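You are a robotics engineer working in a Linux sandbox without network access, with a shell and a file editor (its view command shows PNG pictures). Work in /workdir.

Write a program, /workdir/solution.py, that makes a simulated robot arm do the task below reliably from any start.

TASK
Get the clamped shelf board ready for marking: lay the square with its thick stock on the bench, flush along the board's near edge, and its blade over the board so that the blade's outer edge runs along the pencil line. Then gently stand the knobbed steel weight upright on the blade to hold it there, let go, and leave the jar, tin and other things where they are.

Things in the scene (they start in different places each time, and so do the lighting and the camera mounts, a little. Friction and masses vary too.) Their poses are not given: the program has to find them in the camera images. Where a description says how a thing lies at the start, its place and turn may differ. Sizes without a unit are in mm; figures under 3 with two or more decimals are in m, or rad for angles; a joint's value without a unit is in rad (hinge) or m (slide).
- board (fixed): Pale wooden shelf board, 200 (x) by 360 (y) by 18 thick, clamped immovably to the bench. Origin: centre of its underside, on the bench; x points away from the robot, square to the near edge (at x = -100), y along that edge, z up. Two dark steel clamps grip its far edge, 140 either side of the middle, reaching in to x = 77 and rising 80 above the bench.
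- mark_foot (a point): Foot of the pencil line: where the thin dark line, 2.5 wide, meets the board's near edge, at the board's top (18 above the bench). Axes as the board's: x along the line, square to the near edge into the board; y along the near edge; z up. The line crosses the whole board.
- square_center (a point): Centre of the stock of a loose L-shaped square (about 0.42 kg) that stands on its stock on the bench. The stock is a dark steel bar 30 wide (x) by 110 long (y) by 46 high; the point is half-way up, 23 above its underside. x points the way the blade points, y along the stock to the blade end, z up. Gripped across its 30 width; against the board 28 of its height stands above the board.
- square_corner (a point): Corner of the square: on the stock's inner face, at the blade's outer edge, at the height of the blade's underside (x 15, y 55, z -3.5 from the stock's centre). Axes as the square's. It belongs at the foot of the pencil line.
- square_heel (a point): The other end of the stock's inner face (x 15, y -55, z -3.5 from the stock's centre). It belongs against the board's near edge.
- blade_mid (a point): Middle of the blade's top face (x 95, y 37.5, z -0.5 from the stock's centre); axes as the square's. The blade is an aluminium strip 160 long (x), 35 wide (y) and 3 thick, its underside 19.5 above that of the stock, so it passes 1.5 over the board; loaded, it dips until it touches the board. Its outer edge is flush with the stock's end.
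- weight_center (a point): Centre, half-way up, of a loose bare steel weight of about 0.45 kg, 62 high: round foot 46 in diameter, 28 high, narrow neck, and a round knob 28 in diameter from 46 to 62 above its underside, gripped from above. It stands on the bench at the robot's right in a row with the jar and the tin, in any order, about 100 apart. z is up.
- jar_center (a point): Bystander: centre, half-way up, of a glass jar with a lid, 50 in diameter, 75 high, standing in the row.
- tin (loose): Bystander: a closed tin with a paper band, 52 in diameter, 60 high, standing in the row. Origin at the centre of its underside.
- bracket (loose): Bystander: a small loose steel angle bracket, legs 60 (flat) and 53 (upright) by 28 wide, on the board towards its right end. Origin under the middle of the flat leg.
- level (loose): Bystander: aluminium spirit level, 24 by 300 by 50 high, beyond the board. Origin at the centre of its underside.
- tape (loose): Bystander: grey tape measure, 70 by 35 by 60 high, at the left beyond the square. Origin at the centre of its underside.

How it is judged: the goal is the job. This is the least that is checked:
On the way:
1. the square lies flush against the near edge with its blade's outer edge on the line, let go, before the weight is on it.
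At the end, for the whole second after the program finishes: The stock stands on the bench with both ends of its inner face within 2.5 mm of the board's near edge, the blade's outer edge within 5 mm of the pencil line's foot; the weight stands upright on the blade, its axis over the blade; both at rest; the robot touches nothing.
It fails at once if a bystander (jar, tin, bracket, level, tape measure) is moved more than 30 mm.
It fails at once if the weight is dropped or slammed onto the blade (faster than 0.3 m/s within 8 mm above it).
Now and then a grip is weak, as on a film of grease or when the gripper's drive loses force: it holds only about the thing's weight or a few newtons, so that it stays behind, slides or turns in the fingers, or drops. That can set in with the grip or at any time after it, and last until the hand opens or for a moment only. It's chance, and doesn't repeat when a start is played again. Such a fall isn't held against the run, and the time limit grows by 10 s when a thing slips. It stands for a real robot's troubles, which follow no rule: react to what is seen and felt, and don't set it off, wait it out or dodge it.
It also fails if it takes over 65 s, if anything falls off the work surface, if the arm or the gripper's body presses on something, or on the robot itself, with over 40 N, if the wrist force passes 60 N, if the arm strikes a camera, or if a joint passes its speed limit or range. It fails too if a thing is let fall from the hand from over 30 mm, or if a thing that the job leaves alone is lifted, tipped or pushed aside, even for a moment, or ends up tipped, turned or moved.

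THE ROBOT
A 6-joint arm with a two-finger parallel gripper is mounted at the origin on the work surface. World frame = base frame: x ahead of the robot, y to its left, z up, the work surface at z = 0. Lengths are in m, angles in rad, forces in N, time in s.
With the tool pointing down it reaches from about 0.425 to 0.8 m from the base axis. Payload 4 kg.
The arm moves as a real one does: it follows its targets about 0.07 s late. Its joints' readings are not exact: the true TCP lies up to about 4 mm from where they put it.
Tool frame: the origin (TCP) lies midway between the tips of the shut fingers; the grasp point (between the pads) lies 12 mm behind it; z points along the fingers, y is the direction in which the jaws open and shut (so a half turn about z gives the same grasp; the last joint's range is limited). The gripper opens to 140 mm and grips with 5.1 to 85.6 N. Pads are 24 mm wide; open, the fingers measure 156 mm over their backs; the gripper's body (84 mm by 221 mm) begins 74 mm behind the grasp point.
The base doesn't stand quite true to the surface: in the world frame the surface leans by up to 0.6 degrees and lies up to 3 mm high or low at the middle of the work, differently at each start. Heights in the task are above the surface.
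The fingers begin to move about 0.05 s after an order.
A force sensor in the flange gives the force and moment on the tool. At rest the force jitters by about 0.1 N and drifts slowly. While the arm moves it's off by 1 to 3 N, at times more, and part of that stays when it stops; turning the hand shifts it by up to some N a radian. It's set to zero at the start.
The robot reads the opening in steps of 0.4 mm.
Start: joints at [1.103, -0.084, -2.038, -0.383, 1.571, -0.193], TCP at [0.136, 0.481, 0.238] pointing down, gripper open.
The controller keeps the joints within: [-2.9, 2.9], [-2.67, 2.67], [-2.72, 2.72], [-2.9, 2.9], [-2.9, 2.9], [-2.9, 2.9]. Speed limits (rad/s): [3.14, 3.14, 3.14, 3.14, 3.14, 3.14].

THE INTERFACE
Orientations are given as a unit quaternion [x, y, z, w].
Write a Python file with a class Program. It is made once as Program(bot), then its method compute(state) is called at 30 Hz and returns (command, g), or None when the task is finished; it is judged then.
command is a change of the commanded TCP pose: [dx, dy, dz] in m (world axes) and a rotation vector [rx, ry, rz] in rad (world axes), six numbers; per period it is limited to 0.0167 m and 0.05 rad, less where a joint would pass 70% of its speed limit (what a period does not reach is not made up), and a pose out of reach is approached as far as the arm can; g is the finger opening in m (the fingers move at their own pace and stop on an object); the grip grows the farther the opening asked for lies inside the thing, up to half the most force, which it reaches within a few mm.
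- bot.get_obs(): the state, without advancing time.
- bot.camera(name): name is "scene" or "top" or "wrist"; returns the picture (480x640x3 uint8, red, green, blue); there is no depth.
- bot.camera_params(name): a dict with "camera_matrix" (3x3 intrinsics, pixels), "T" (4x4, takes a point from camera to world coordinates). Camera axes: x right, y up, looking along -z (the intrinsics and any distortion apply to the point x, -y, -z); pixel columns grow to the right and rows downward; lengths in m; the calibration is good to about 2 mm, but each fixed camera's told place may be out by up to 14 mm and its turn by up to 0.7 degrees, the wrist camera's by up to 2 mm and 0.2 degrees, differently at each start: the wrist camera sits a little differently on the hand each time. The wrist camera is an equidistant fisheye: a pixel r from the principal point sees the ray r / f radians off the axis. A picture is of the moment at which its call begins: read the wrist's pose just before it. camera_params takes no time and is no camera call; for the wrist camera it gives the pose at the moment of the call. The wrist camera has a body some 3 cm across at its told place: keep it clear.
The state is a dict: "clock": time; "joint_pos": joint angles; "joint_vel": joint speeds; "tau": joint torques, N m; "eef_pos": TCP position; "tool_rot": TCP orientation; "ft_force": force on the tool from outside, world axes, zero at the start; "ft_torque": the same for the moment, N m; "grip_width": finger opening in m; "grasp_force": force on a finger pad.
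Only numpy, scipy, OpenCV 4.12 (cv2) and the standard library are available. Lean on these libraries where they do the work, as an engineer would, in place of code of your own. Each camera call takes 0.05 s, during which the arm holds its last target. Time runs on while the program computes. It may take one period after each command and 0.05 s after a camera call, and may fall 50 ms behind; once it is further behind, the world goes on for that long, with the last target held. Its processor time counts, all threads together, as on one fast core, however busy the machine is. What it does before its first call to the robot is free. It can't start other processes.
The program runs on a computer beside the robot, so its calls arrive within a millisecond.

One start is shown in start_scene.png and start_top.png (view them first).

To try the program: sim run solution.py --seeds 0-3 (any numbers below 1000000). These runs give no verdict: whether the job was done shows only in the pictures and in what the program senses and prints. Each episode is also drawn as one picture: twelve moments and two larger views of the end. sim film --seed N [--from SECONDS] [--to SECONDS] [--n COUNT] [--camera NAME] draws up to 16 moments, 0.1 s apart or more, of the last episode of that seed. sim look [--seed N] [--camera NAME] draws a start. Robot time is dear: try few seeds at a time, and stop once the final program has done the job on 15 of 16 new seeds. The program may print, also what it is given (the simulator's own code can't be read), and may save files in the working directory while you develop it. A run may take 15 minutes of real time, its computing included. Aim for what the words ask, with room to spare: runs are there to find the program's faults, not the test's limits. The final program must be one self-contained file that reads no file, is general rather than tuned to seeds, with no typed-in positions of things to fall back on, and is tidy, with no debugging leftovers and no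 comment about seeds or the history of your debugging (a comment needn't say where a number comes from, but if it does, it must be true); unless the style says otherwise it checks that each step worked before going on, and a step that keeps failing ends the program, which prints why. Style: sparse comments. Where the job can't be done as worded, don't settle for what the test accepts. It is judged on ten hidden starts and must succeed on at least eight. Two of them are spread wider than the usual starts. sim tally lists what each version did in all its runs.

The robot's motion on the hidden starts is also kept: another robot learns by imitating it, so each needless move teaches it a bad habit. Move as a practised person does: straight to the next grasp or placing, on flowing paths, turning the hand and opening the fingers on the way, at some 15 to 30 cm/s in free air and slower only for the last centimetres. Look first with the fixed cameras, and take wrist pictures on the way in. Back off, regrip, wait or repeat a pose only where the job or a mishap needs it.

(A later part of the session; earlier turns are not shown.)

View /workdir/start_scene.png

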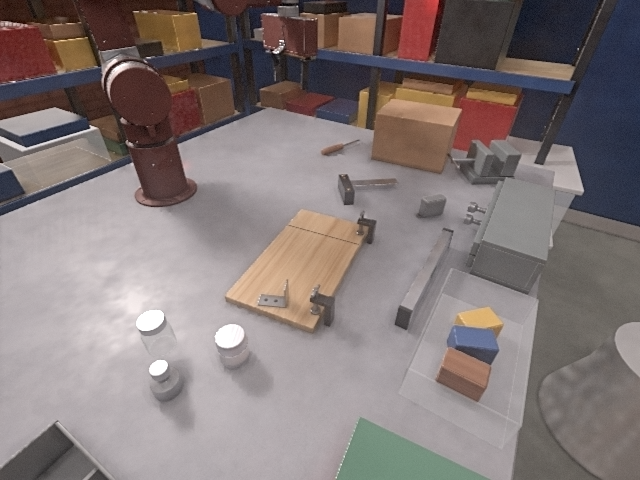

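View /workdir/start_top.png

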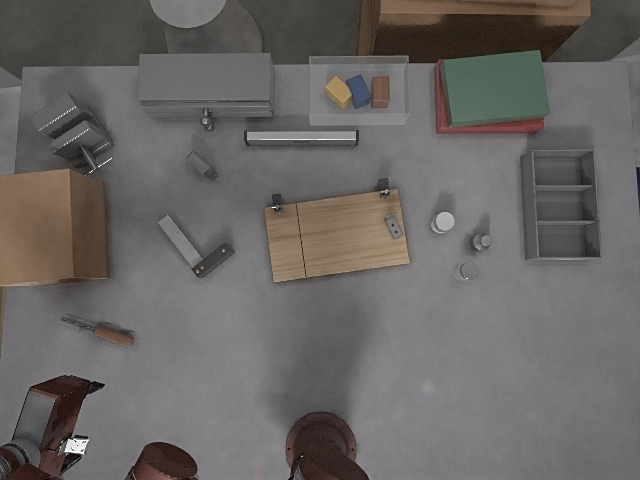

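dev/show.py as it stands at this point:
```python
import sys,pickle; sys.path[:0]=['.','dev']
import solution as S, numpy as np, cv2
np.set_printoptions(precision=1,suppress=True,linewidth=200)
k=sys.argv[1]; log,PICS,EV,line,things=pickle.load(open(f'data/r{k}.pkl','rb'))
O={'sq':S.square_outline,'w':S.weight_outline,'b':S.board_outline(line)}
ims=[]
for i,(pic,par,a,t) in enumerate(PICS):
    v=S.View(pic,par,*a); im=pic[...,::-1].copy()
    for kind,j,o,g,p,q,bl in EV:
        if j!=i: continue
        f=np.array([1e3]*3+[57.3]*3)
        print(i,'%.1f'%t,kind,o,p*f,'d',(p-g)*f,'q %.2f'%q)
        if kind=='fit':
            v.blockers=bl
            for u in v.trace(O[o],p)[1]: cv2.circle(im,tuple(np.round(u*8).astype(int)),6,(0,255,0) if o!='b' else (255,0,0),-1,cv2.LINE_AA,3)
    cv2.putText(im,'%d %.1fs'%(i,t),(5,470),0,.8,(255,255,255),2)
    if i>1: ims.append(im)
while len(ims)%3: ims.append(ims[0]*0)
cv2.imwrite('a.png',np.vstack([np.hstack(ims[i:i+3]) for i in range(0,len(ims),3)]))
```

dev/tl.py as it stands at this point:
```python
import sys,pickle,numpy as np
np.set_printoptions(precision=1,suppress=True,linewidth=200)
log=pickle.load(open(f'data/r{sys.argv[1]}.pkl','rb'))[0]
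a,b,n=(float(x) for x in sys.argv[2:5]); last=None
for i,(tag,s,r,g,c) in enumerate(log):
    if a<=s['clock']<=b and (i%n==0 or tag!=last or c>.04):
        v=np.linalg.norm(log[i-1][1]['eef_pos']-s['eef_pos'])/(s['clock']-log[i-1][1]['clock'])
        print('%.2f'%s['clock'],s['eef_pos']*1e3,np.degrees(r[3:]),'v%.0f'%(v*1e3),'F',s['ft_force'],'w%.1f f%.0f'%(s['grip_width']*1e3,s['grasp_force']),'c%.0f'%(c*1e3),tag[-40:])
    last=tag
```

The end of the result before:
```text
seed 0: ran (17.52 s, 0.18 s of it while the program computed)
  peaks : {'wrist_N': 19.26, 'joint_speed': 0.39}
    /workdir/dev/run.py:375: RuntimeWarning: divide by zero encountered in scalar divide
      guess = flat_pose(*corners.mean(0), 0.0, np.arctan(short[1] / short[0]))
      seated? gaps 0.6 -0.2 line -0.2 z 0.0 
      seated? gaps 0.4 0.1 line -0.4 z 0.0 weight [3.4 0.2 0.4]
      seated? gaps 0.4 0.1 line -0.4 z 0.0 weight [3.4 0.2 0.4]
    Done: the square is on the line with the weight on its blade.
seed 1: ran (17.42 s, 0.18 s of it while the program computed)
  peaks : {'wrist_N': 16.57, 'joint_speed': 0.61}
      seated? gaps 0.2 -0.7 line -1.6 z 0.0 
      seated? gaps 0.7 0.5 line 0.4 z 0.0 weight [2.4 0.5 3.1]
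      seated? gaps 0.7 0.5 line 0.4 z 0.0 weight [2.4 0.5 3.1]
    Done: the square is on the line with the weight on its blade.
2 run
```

```bash
cd /workdir; python3 dev/show.py 0; mv a.png b.png; python3 dev/show.py 1; python3 dev/tl.py 1 0 30 4; ls pics
```

View /workdir/a.png

```text
0 0.0 fit b [584.5 659.   -0.   90.    0.    0. ] d [-0. -0. -0. -0.  0.  0.] q 0.00
0 0.0 fit b [519.4  10.6   8.   -8.9   0.    0. ] d [ 1.5 -1.4  8.  -0.3  0.   0. ] q 0.92
0 0.0 fit sq [413.6 340.8   0.  -15.7   0.    0. ] d [0.3 0.2 0.  0.7 0.  0. ] q 0.80
1 0.0 fit b [510.8  14.   13.4  -8.2   0.    0. ] d [-8.5  3.3  5.4  0.7  0.   0. ] q 0.66
2 1.8 fit sq [405.5 337.2  -0.2 -15.2   0.    0. ] d [-0.3 -0.8 -3.5  0.2  0.   0. ] q 0.80
3 4.3 fit sq [403.6 198.7  55.5 -10.5   0.1  -0. ] d [ 2.2 -0.4  0.   0.   0.   0. ] q 0.65
3 4.3 fit b [515.    7.2  -2.7  -8.3   0.    0. ] d [ 3.7  0.2 -2.5  0.6  0.   0. ] q 0.89
4 4.8 fit sq [402.3  87.7  55.9  -8.3  -0.   -0. ] d [ 0.2 -0.   0.   0.   0.   0. ] q 0.67
4 4.8 fit b [515.7  10.   -3.1  -8.6   0.    0. ] d [ 0.7  2.9 -0.4 -0.3  0.   0. ] q 0.98
5 7.1 fit sq [408.   71.   -1.9  -8.4   0.    0. ] d [-0.3  0.1  1.2  0.1  0.   0. ] q 0.74
5 7.1 fit b [515.2  10.2  -1.9  -8.8   0.    0. ] d [-0.5  0.2  0.  -0.2  0.   0. ] q 0.96
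6 9.5 scan w [ 454.2 -450.5   -1.9    0.     0.     0. ] d [7.5 0.  0.  0.  0.  0. ] q 0.61
6 9.5 fit w [ 454.  -451.    -4.2    0.     0.     0. ] d [-0.2 -0.5 -2.4  0.   0.   0. ] q 0.60
7 16.1 scan w [511.1  94.4  20.9   0.    0.    0. ] d [3. 0. 0. 0. 0. 0.] q 0.46
7 16.1 fit w [510.8  93.8  19.5   0.    0.    0. ] d [-0.3 -0.6 -1.5  0.   0.   0. ] q 0.53
7 16.1 fit sq [407.9  71.   -3.5  -8.4   0.    0. ] d [-0.1 -0.1 -1.6 -0.   0.   0. ] q 0.62
7 16.1 fit b [515.3  10.6  -3.5  -8.6   0.    0. ] d [0.2 0.4 0.  0.2 0.  0. ] q 0.68
0 0.0 fit b [534.9 -36.6  -8.6   7.8   0.    0. ] d [ 3.2  0.7 -8.6  0.2  0.   0. ] q 0.88
0 0.0 fit sq [ 542.   403.8    0.  -154.6    0.     0. ] d [ 0.1  0.5  0.  -0.5  0.   0. ] q 0.83
1 0.0 fit b [544.  -47.4 -10.5   7.9   0.    0. ] d [  9.  -10.8  -1.9   0.1   0.    0. ] q 0.79
2 2.5 fit sq [ 547.3  388.    -2.2 -154.7    0.     0. ] d [-0.3  0.3  0.4 -0.   0.   0. ] q 0.74
3 6.1 fit sq [453.   22.   56.3 -30.4  -0.3   0.1] d [ 0.4  0.3  0.  -0.3  0.   0. ] q 0.58
3 6.1 fit b [540.6 -51.8  -4.2   7.5   0.    0. ] d [ 0.3  0.6 -2.  -0.3  0.   0. ] q 0.95
4 6.6 fit sq [429.2 -74.9  56.5   3.4  -0.3  -0.2] d [0.7 0.8 0.  0.6 0.  0. ] q 0.41
4 6.6 fit sq [429.2 -75.8  49.4   3.2  -0.7  -0.7] d [ 0.6 -0.2 -7.1  0.4 -0.4 -0.5] q 0.83
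4 6.6 fit b [542.8 -51.3  -5.4   7.4   0.    0. ] d [ 2.2  0.4 -1.2 -0.1  0.   0. ] q 0.97
5 9.0 fit sq [431.3 -86.6  -4.6   7.5   0.    0. ] d [-0.1  0.2  0.8  0.1  0.   0. ] q 0.72
5 9.0 fit b [542.5 -50.5  -4.6   7.    0.    0. ] d [-0.3  0.8  0.  -0.4  0.   0. ] q 0.88
6 10.3 scan w [ 462.6 -308.4   -4.6    0.     0.     0. ] d [3. 0. 0. 0. 0. 0.] q 0.68
6 10.3 fit w [ 462.8 -308.7   -4.8    0.     0.     0. ] d [ 0.2 -0.3 -0.3  0.   0.   0. ] q 0.73
7 16.0 scan w [521.  -36.9  16.5   0.    0.    0. ] d [ 0. -0.  0.  0.  0.  0.] q 0.46
7 16.0 fit w [521.5 -36.   20.2   0.    0.    0. ] d [0.6 0.9 3.7 0.  0.  0. ] q 0.58
7 16.0 fit sq [430.3 -87.   -5.4   7.9   0.    0. ] d [-1.1 -0.4 -0.9  0.3  0.   0. ] q 0.85
7 16.0 fit b [542.1 -51.5  -5.4   7.7   0.    0. ] d [-0.4 -0.9  0.   0.7  0.   0. ] q 0.73
0.00 [133.9 476.9 232.6] [74.2  0.   0. ] v-41 F [0. 0. 0.] w140.5 f0 c187 seat_square/take_square/until
0.42 [134.  476.8 232.6] [73.1  0.   0. ] v2 F [-0.3  0.5 -0.3] w129.9 f0 c0 seat_square/take_square/until
0.55 [140.7 478.1 234.5] [68.5  0.   0. ] v85 F [-0.9  1.4  1.8] w101.8 f0 c0 seat_square/take_square/until
0.68 [158.7 475.6 230.6] [60.  0.  0.] v176 F [-1.4  0.9 -0.7] w72.3 f0 c0 seat_square/take_square/until
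0.82 [186.3 469.9 221.9] [49.7  0.   0. ] v240 F [-1.6  0.5 -0.7] w55.5 f0 c0 seat_square/take_square/until
0.95 [216.5 463.3 211.7] [39.4  0.   0. ] v242 F [-1.4 -0.4 -0.2] w54.0 f0 c0 seat_square/take_square/until
1.08 [246.8 457.3 202.4] [29.1  0.   0. ] v241 F [-3.5 -0.1  0.8] w54.0 f0 c0 seat_square/take_square/until
1.22 [276.9 451.4 193.2] [18.8  0.   0. ] v240 F [-3.  -0.3 -0.2] w54.0 f0 c0 seat_square/take_square/until
1.35 [307.1 445.6 183.9] [8.5 0.  0. ] v241 F [-3.5 -0.4  0.7] w54.0 f0 c0 seat_square/take_square/until
1.48 [337.3 439.7 174.6] [-1.9  0.   0. ] v241 F [-3.1  0.6  0.8] w54.0 f0 c0 seat_square/take_square/until
1.62 [367.4 433.8 165.2] [-12.2   0.    0. ] v240 F [-5.6  2.6 -1.4] w54.0 f0 c0 seat_square/take_square/until
1.75 [397.6 427.9 155.8] [-22.5   0.    0. ] v241 F [-5.5  1.4 -0.7] w54.0 f0 c0 seat_square/take_square/until
1.88 [427.7 422.  146.4] [-32.8   0.    0. ] v241 F [-6.   2.6  1.9] w54.0 f0 c0 seat_square/take_square/until
2.02 [457.9 416.  137. ] [-43.1   0.    0. ] v241 F [-5.8  2.  -0.5] w54.0 f0 c0 seat_square/take_square/until
2.15 [488.3 410.3 127.8] [-53.1   0.    0. ] v244 F [-5.   4.5 -0.5] w54.0 f0 c0 seat_square/take_square/until
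2.28 [516.4 404.3 118.6] [-60.6   0.    0. ] v207 F [-3.2  3.4  1. ] w54.0 f0 c0 seat_square/take_square/until
2.42 [534.9 400.1 112.3] [-64.   0.   0.] v111 F [-4.3  2.5  0.3] w54.0 f0 c0 seat_square/take_square/until
2.60 [541.6 399.7 111.5] [-64.6   0.    0. ] v28 F [-5.8  3.5 -0.3] w54.0 f0 c0 seat_square/take_square/until
2.73 [543.  399.5 112.5] [-64.6   0.    0. ] v28 F [-5.9  4.2  0.1] w54.0 f0 c0 seat_square/take_square/until
2.87 [547.5 392.8 107.1] [-64.7   0.    0. ] v117 F [-5.   4.6  1.6] w54.0 f0 c0 seat_square/take_square/until
3.00 [549.2 385.3  87. ] [-64.7   0.    0. ] v173 F [-6.1  2.5  0.4] w54.0 f0 c0 square/take_square/descend_and_grip/feel
3.13 [548.8 384.8  62.5] [-64.7   0.    0. ] v190 F [-6.2  3.7  1. ] w54.0 f0 c0 square/take_square/descend_and_grip/feel
3.27 [548.2 384.1  39.8] [-64.7   0.    0. ] v149 F [-4.9  3.6 -1.4] w54.0 f0 c0 square/take_square/descend_and_grip/feel
3.40 [547.7 384.   26.8] [-64.7   0.    0. ] v65 F [-5.1  3.2 -0.3] w54.0 f0 c0 square/take_square/descend_and_grip/feel
3.53 [548.6 384.6  24.7] [-64.7   0.    0. ] v16 F [-5.9  3.8 -0.3] w54.0 f0 c0 square/take_square/descend_and_grip/feel
3.57 [549.  384.9  25.2] [-64.7   0.    0. ] v21 F [-5.5  3.5 -0.7] w54.0 f0 c0 seat_square/take_square/descend_and_grip
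3.67 [549.2 385.2  25.6] [-64.7   0.    0. ] v7 F [-5.2  3.9 -0.3] w49.3 f0 c0 seat_square/take_square/descend_and_grip
3.80 [549.1 385.4  25.5] [-64.7   0.    0. ] v1 F [-5.4  3.4  1.1] w29.9 f43 c2 seat_square/until
3.93 [548.9 385.3  25.6] [-64.7   0.    0. ] v7 F [-4.9  4.4 -3.1] w29.9 f43 c0 seat_square/until
4.07 [546.2 384.   30.4] [-64.7   0.    0. ] v88 F [-5.4  4.2 -7.1] w29.9 f43 c0 seat_square/until
4.20 [548.2 385.1  53.5] [-64.5  -0.    0. ] v194 F [-5.2  2.9 -4.1] w29.9 f43 c0 seat_square/until
4.33 [548.7 385.3  75.4] [-62.3  -0.    0. ] v140 F [-5.3  4.  -2.6] w29.9 f43 c0 seat_square/until
4.47 [546.4 376.5  84.1] [-56.1  -0.    0. ] v121 F [-4.5  5.2 -3.1] w29.9 f43 c0 seat_square/until
4.60 [538.9 353.8  81.6] [-46.6  -0.    0. ] v207 F [-3.9  3.3 -3.8] w29.9 f43 c0 seat_square/until
4.73 [531.8 324.3  82. ] [-36.3  -0.    0. ] v235 F [-4.3  2.5 -2.9] w29.9 f43 c0 seat_square/until
4.87 [524.1 294.2  82.5] [-26.  -0.   0.] v232 F [-4.5  2.4 -4.4] w29.9 f43 c0 seat_square/until
5.00 [516.4 264.3  82.8] [-15.7  -0.    0. ] v232 F [-5.9  0.3 -3.2] w29.9 f43 c0 seat_square/until
5.13 [508.6 234.4  83. ] [-5.4 -0.   0. ] v232 F [-3.4  1.  -3.9] w29.9 f43 c0 seat_square/until
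5.27 [500.9 204.5  83.3] [ 4.9 -0.   0. ] v231 F [-3.5  0.7 -5.8] w29.9 f43 c0 seat_square/until
5.40 [493.1 174.5  83.5] [15.2 -0.   0. ] v232 F [-4.2 -1.  -5.4] w29.9 f43 c0 seat_square/until
5.53 [485.3 144.5  83.6] [25.6 -0.   0. ] v232 F [-2.1 -0.2 -3.5] w29.9 f43 c0 seat_square/until
5.67 [477.5 114.5  83.8] [35.9 -0.   0. ] v232 F [-2.  -1.2 -4.7] w29.9 f43 c0 seat_square/until
5.80 [469.7  84.5  83.9] [46.2 -0.   0. ] v233 F [-1.3 -0.1 -4.8] w29.9 f43 c0 seat_square/until
5.93 [461.8  54.5  84. ] [56.5 -0.   0. ] v233 F [-1.  -0.3 -4.8] w29.9 f43 c0 seat_square/until
6.07 [454.   24.4  84.1] [66.8 -0.   0. ] v233 F [ 0.2 -1.3 -2.5] w29.9 f43 c16 seat_square/until
6.25 [446.6  -4.   84.3] [77.1 -0.   0. ] v276 F [ 0.7  3.  -2.9] w29.9 f43 c0 seat_square/until
6.38 [438.2 -35.1  84.3] [87. -0.  0.] v237 F [-0.6  1.2 -4.7] w29.9 f40 c0 seat_square/until
6.52 [430.8 -62.5  84.2] [94.3 -0.   0. ] v192 F [ 0.2 -0.6 -4.2] w29.9 f43 c0 seat_square/until
6.58 [428.1 -73.   84.3] [96.3 -0.   0. ] v149 F [-0.2 -0.3 -3.5] w29.9 f43 c29 seat_square/touch_down
6.70 [426.2 -80.4  84.3] [97.4 -0.   0. ] v7 F [ 0.7  2.  -3.6] w29.9 f43 c0 seat_square/touch_down
6.80 [424.9 -85.5  84. ] [97.6 -0.2  0.2] v56 F [-0.3 -0.9 -5.1] w29.9 f43 c0 seat_square/touch_down/feel
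6.83 [425.1 -85.7  83.8] [97.5 -0.3  0.2] v13 F [ 0.8  1.  -3.8] w29.9 f43 c0 seat_square/touch_down/feel
6.97 [425.5 -85.2  77.2] [97.3 -0.5  0.4] v66 F [ 0.5  1.6 -2.7] w29.9 f43 c0 seat_square/touch_down/feel
7.10 [426.1 -85.1  66.2] [97.3 -0.5  0.4] v88 F [ 0.6  1.5 -3.9] w29.9 f43 c1 seat_square/touch_down/feel
7.23 [426.1 -85.1  53.3] [97.3 -0.5  0.4] v101 F [ 1.   0.5 -5.1] w29.9 f43 c0 seat_square/touch_down/feel
7.37 [425.7 -84.9  42.4] [97.3 -0.5  0.4] v67 F [ 0.2  0.8 -4. ] w29.9 f43 c0 seat_square/touch_down/feel
7.50 [425.7 -85.   35.7] [97.3 -0.5  0.4] v43 F [ 0.9  1.  -3.8] w29.9 f43 c0 seat_square/touch_down/feel
7.63 [425.4 -84.7  32.8] [97.3 -0.5  0.4] v11 F [ 0.9  1.3 -4.3] w29.9 f43 c0 seat_square/touch_down/feel
7.77 [425.5 -84.9  31.2] [97.3 -0.5  0.4] v16 F [ 1.2  0.8 -3.4] w29.9 f43 c0 seat_square/touch_down/feel
7.83 [426.2 -85.1  30.9] [97.3 -0.5  0.4] v17 F [-0.2  1.4  3.5] w29.9 f43 c0 seat_square/feel
7.90 [426.6 -85.2  31. ] [97.3 -0.5  0.4] v5 F [3.4 0.7 1. ] w29.9 f43 c0 seat_square/feel
8.03 [425.1 -84.6  31.1] [97.3 -0.5  0.4] v11 F [ 0.1  0.6 -3.4] w29.9 f43 c0 seat_square/feel
8.17 [427.7 -84.5  31.4] [97.3 -0.5  0.4] v17 F [ 1.2  1.  -4.2] w29.9 f43 c0 seat_square/feel
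8.30 [429.8 -84.1  31.3] [97.3 -0.5  0.4] v16 F [ 0.5  1.2 -3.8] w29.9 f43 c0 seat_square/feel
8.43 [430.8 -84.3  30.8] [97.3 -0.5  0.4] v7 F [-8.9  1.4  4.7] w29.6 f43 c0 seat_square/release
8.57 [432.2 -84.1  32. ] [97.3 -0.5  0.4] v20 F [0.2 0.9 0.7] w40.1 f0 c0 seat_square/release
8.60 [432.3 -83.9  32. ] [97.3 -0.5  0.4] v8 F [ 1.3  2.3 -0.2] w46.7 f0 c0 seat_square/until
8.70 [431.9 -83.9  31.9] [97.3 -0.5  0.4] v4 F [ 0.8  1.3 -0.2] w52.9 f0 c0 seat_square/until
8.83 [430.3 -83.4  35.4] [97.3 -0.5  0.4] v57 F [ 1.   0.8 -1.4] w54.0 f0 c0 seat_square/until
8.97 [429.4 -83.1  52. ] [97.3 -0.5  0.4] v159 F [ 0.6  0.5 -1.5] w54.0 f0 c0 seat_square/until
9.03 [429.5 -83.   64.7] [97.3 -0.5  0.4] v199 F [ 1.   0.4 -1.5] w54.0 f0 c21 load_blade/move_weight/take_weight/until
9.15 [433.2 -84.5  83.1] [97.3 -0.5  0.4] v59 F [5.8 1.4 1.5] w54.0 f0 c0 load_blade/move_weight/take_weight/until
9.28 [430.7 -85.4 100.4] [97.3 -0.5  0.4] v200 F [1.6 1.7 1.8] w54.0 f0 c0 load_blade/move_weight/take_weight/until
9.42 [433.6 -98.8 111.2] [97.3 -0.4  0.3] v144 F [0.5 3.1 0.2] w54.0 f0 c0 load_blade/move_weight/take_weight/until
9.55 [ 436.2 -126.2  110.7] [97.3 -0.4  0.3] v240 F [1.4 3.  0.4] w54.0 f0 c0 load_blade/move_weight/take_weight/until
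9.68 [ 440.3 -161.6  110.1] [97.3 -0.3  0.2] v275 F [1.7 0.6 0.2] w54.0 f0 c0 load_blade/move_weight/take_weight/until
9.82 [ 444.8 -197.5  109.9] [97.3 -0.2  0.2] v269 F [2.4 1.1 1.3] w54.0 f0 c0 load_blade/move_weight/take_weight/until
9.95 [ 449.3 -233.1  109.8] [97.3 -0.1  0.1] v269 F [ 0.9  1.3 -0.8] w54.0 f0 c0 load_blade/move_weight/take_weight/until
10.08 [ 453.6 -268.   109.7] [97.3 -0.   0. ] v254 F [2.8 0.5 0. ] w54.0 f0 c1 load_blade/move_weight/take_weight/until
10.22 [ 456.7 -294.6  109.4] [97.3 -0.   0. ] v161 F [ 1.7 -0.9  0.8] w54.0 f0 c0 load_blade/move_weight/take_weight/until
10.40 [ 458.7 -307.5  109.8] [97.3 -0.   0. ] v32 F [1.1 0.6 0. ] w54.0 f0 c0 load_blade/move_weight/take_weight/until
10.53 [ 459.5 -308.   110. ] [97.3  0.   0. ] v16 F [0.9 0.7 0.1] w54.0 f0 c0 load_blade/move_weight/take_weight/until
10.67 [ 461.9 -308.5  105.3] [97.3  0.   0. ] v61 F [0.7 1.3 1.3] w54.0 f0 c0 load_blade/move_weight/take_weight/until
10.80 [ 463.7 -309.1   92.1] [97.3  0.   0. ] v121 F [0.4 2.  0.7] w54.0 f0 c0 load_blade/move_weight/take_weight/until
10.83 [ 463.8 -309.1   87.6] [97.3  0.   0. ] v137 F [0.2 2.3 1. ] w54.0 f0 c0 weight/take_weight/descend_and_grip/feel
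10.93 [ 463.3 -308.7   72.3] [97.3  0.   0. ] v156 F [1.1 1.4 1. ] w54.0 f0 c0 weight/take_weight/descend_and_grip/feel
11.07 [ 462.8 -308.3   52.9] [97.3  0.   0. ] v134 F [-0.   1.3  0.4] w54.0 f0 c0 weight/take_weight/descend_and_grip/feel
11.20 [ 462.5 -308.    39.9] [97.3  0.   0. ] v71 F [ 0.9  1.2 -0.2] w54.0 f0 c0 weight/take_weight/descend_and_grip/feel
11.33 [ 463.  -308.4   36.3] [97.3  0.   0. ] v8 F [ 0.9  1.3 -0.2] w54.0 f0 c0 weight/take_weight/descend_and_grip/feel
11.40 [ 463.3 -308.7   36.7] [97.3  0.   0. ] v11 F [1.3 1.  0.2] w54.0 f0 c0 move_weight/take_weight/descend_and_grip
11.47 [ 463.4 -308.8   36.8] [97.3  0.   0. ] v4 F [1.6 0.9 0. ] w53.3 f0 c0 move_weight/take_weight/descend_and_grip
11.60 [ 463.1 -308.5   36.6] [97.3  0.   0. ] v2 F [1.1 1.2 0.2] w29.9 f0 c0 move_weight/take_weight/descend_and_grip
11.63 [ 463.1 -308.6   36.6] [97.3  0.   0. ] v2 F [0.8 2.1 1.3] w27.0 f43 c72 load_blade/move_weight/until
11.73 [ 463.  -308.5   36.6] [97.3  0.   0. ] v3 F [ 1.8  0.5 -2.5] w27.0 f43 c0 load_blade/move_weight/until
11.87 [ 460.7 -306.4   39.6] [97.3  0.   0. ] v65 F [ 0.   1.5 -7.1] w27.0 f43 c1 load_blade/move_weight/until
12.00 [ 460.6 -306.4   61.4] [97.3  0.   0. ] v209 F [ 2.3 -0.3 -7.2] w27.0 f43 c0 load_blade/move_weight/until
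12.13 [ 461.5 -307.1   96.2] [97.3  0.   0. ] v280 F [ 1.1  1.4 -5.4] w27.0 f43 c0 load_blade/move_weight/until
12.27 [ 462.9 -308.2  128.2] [97.3  0.   0. ] v199 F [ 1.3  2.  -3.4] w27.0 f43 c0 load_blade/move_weight/until
12.40 [ 463.  -307.8  142.4] [97.3  0.   0. ] v55 F [ 0.9 -0.5 -2.3] w27.0 f43 c1 load_blade/move_weight/until
12.53 [ 464.1 -297.8  141.7] [97.3  0.   0. ] v123 F [ 0.2 -1.4 -3.7] w27.0 f43 c0 load_blade/move_weight/until
12.67 [ 469.  -272.9  140.4] [97.3  0.   0. ] v224 F [ 1.2 -0.4 -3.2] w27.0 f43 c0 load_blade/move_weight/until
12.80 [ 476.7 -238.7  141. ] [97.3  0.   0. ] v278 F [ 1.4  0.5 -4.3] w27.0 f43 c0 load_blade/move_weight/until
12.93 [ 484.2 -203.1  141.1] [97.3  0.   0. ] v270 F [ 2.4  1.4 -3.5] w27.0 f43 c0 load_blade/move_weight/until
13.07 [ 491.7 -167.9  141.3] [97.3  0.   0. ] v269 F [ 1.   0.9 -4.3] w27.0 f43 c0 load_blade/move_weight/until
13.20 [ 499.1 -132.7  141.3] [97.3  0.   0. ] v270 F [ 0.8  1.  -3.3] w27.0 f43 c1 load_blade/move_weight/until
13.33 [506.5 -97.6 141.4] [97.3  0.   0. ] v270 F [ 2.4  1.3 -4.8] w27.0 f43 c0 load_blade/move_weight/until
13.47 [513.2 -64.3 141.6] [97.3  0.   0. ] v232 F [ 0.7  1.1 -4. ] w27.0 f43 c0 load_blade/move_weight/until
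13.60 [518.2 -42.5 141.4] [97.3  0.   0. ] v127 F [ 0.8  2.  -3.8] w27.0 f43 c0 load_blade/move_weight/until
13.73 [522.5 -36.3 132.4] [97.3  0.   0. ] v120 F [ 1.7  1.7 -1.7] w27.0 f43 c0 load_blade/move_weight/until
13.87 [520.8 -36.1 105.9] [97.3  0.   0. ] v220 F [ 1.9  0.8 -5.6] w27.0 f43 c1 load_blade/move_weight/until
13.90 [520.  -35.8  99.1] [97.3  0.   0. ] v206 F [ 1.5  1.  -5.8] w27.0 f43 c0 load_blade/move_weight/touch_down
14.00 [518.5 -35.6  85. ] [97.3  0.   0. ] v103 F [ 0.9  0.7 -6.6] w27.0 f43 c0 load_blade/move_weight/touch_down
14.07 [518.8 -35.7  82.1] [97.3  0.   0. ] v26 F [ 0.4  1.  -5.8] w27.0 f43 c0 load_blade/move_weight/touch_down/feel
14.13 [520.5 -36.1  83. ] [97.3  0.   0. ] v37 F [ 0.9  1.2 -4.2] w27.0 f43 c0 load_blade/move_weight/touch_down/feel
14.27 [522.2 -36.7  81.2] [97.3  0.   0. ] v40 F [ 1.1  0.8 -3.4] w27.0 f43 c0 load_blade/move_weight/touch_down/feel
14.40 [521.  -36.6  73.6] [97.3  0.   0. ] v59 F [ 0.8  1.3 -4.2] w27.0 f43 c0 load_blade/move_weight/touch_down/feel
14.53 [520.8 -36.7  67.6] [97.3  0.   0. ] v37 F [ 0.7  1.4 -4.7] w27.0 f43 c1 load_blade/move_weight/touch_down/feel
14.67 [520.6 -36.8  63.3] [97.3  0.   0. ] v26 F [ 1.2  1.2 -4.7] w27.0 f43 c0 load_blade/move_weight/touch_down/feel
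14.80 [521.  -36.8  61.7] [97.3  0.   0. ] v10 F [ 1.1  1.2 -4.3] w27.0 f43 c0 load_blade/move_weight/touch_down/feel
14.93 [521.  -36.8  59.9] [97.3  0.   0. ] v17 F [ 0.6  1.4 -4.2] w27.0 f43 c0 load_blade/move_weight/touch_down/feel
15.07 [520.9 -36.8  57.9] [97.3  0.   0. ] v13 F [ 0.5  1.3 -2.1] w27.0 f43 c0 load_blade/move_weight/release
15.20 [521.8 -37.   59. ] [97.3  0.   0. ] v27 F [ 1.3  0.8 -0.2] w37.6 f0 c0 load_blade/move_weight/release
15.23 [522.  -37.   59.4] [97.3  0.   0. ] v14 F [1.2 1.5 1. ] w44.2 f0 c0 load_blade/until
15.33 [521.1 -36.9  58.7] [97.3  0.   0. ] v9 F [ 0.8  1.  -0.8] w52.9 f0 c0 load_blade/until
15.47 [520.1 -36.7  60.9] [97.3  0.   0. ] v36 F [ 1.   0.6 -1. ] w54.0 f0 c1 load_blade/until
15.60 [519.7 -36.7  72.3] [97.3  0.   0. ] v118 F [ 0.4  0.6 -1.1] w54.0 f0 c0 load_blade/until
15.73 [520.5 -36.8  90.5] [97.3  0.   0. ] v140 F [ 0.9  2.  -1.1] w54.0 f0 c0 load_blade/until
15.87 [521.3 -36.9 106. ] [97.3  0.   0. ] v94 F [0.5 0.4 0.6] w54.0 f0 c0 load_blade/until
15.97 [521.4 -36.9 111.4] [97.3  0.   0. ] v32 F [0.8 1.1 1. ] w54.0 f0 c27 
16.05 [520.9 -36.8 111.4] [97.3  0.   0. ] v7 F [ 1.  1. -0.] w54.0 f0 c0 
film_20_0.png
film_20_1.png
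film_22_0.png
film_22_1.png
```

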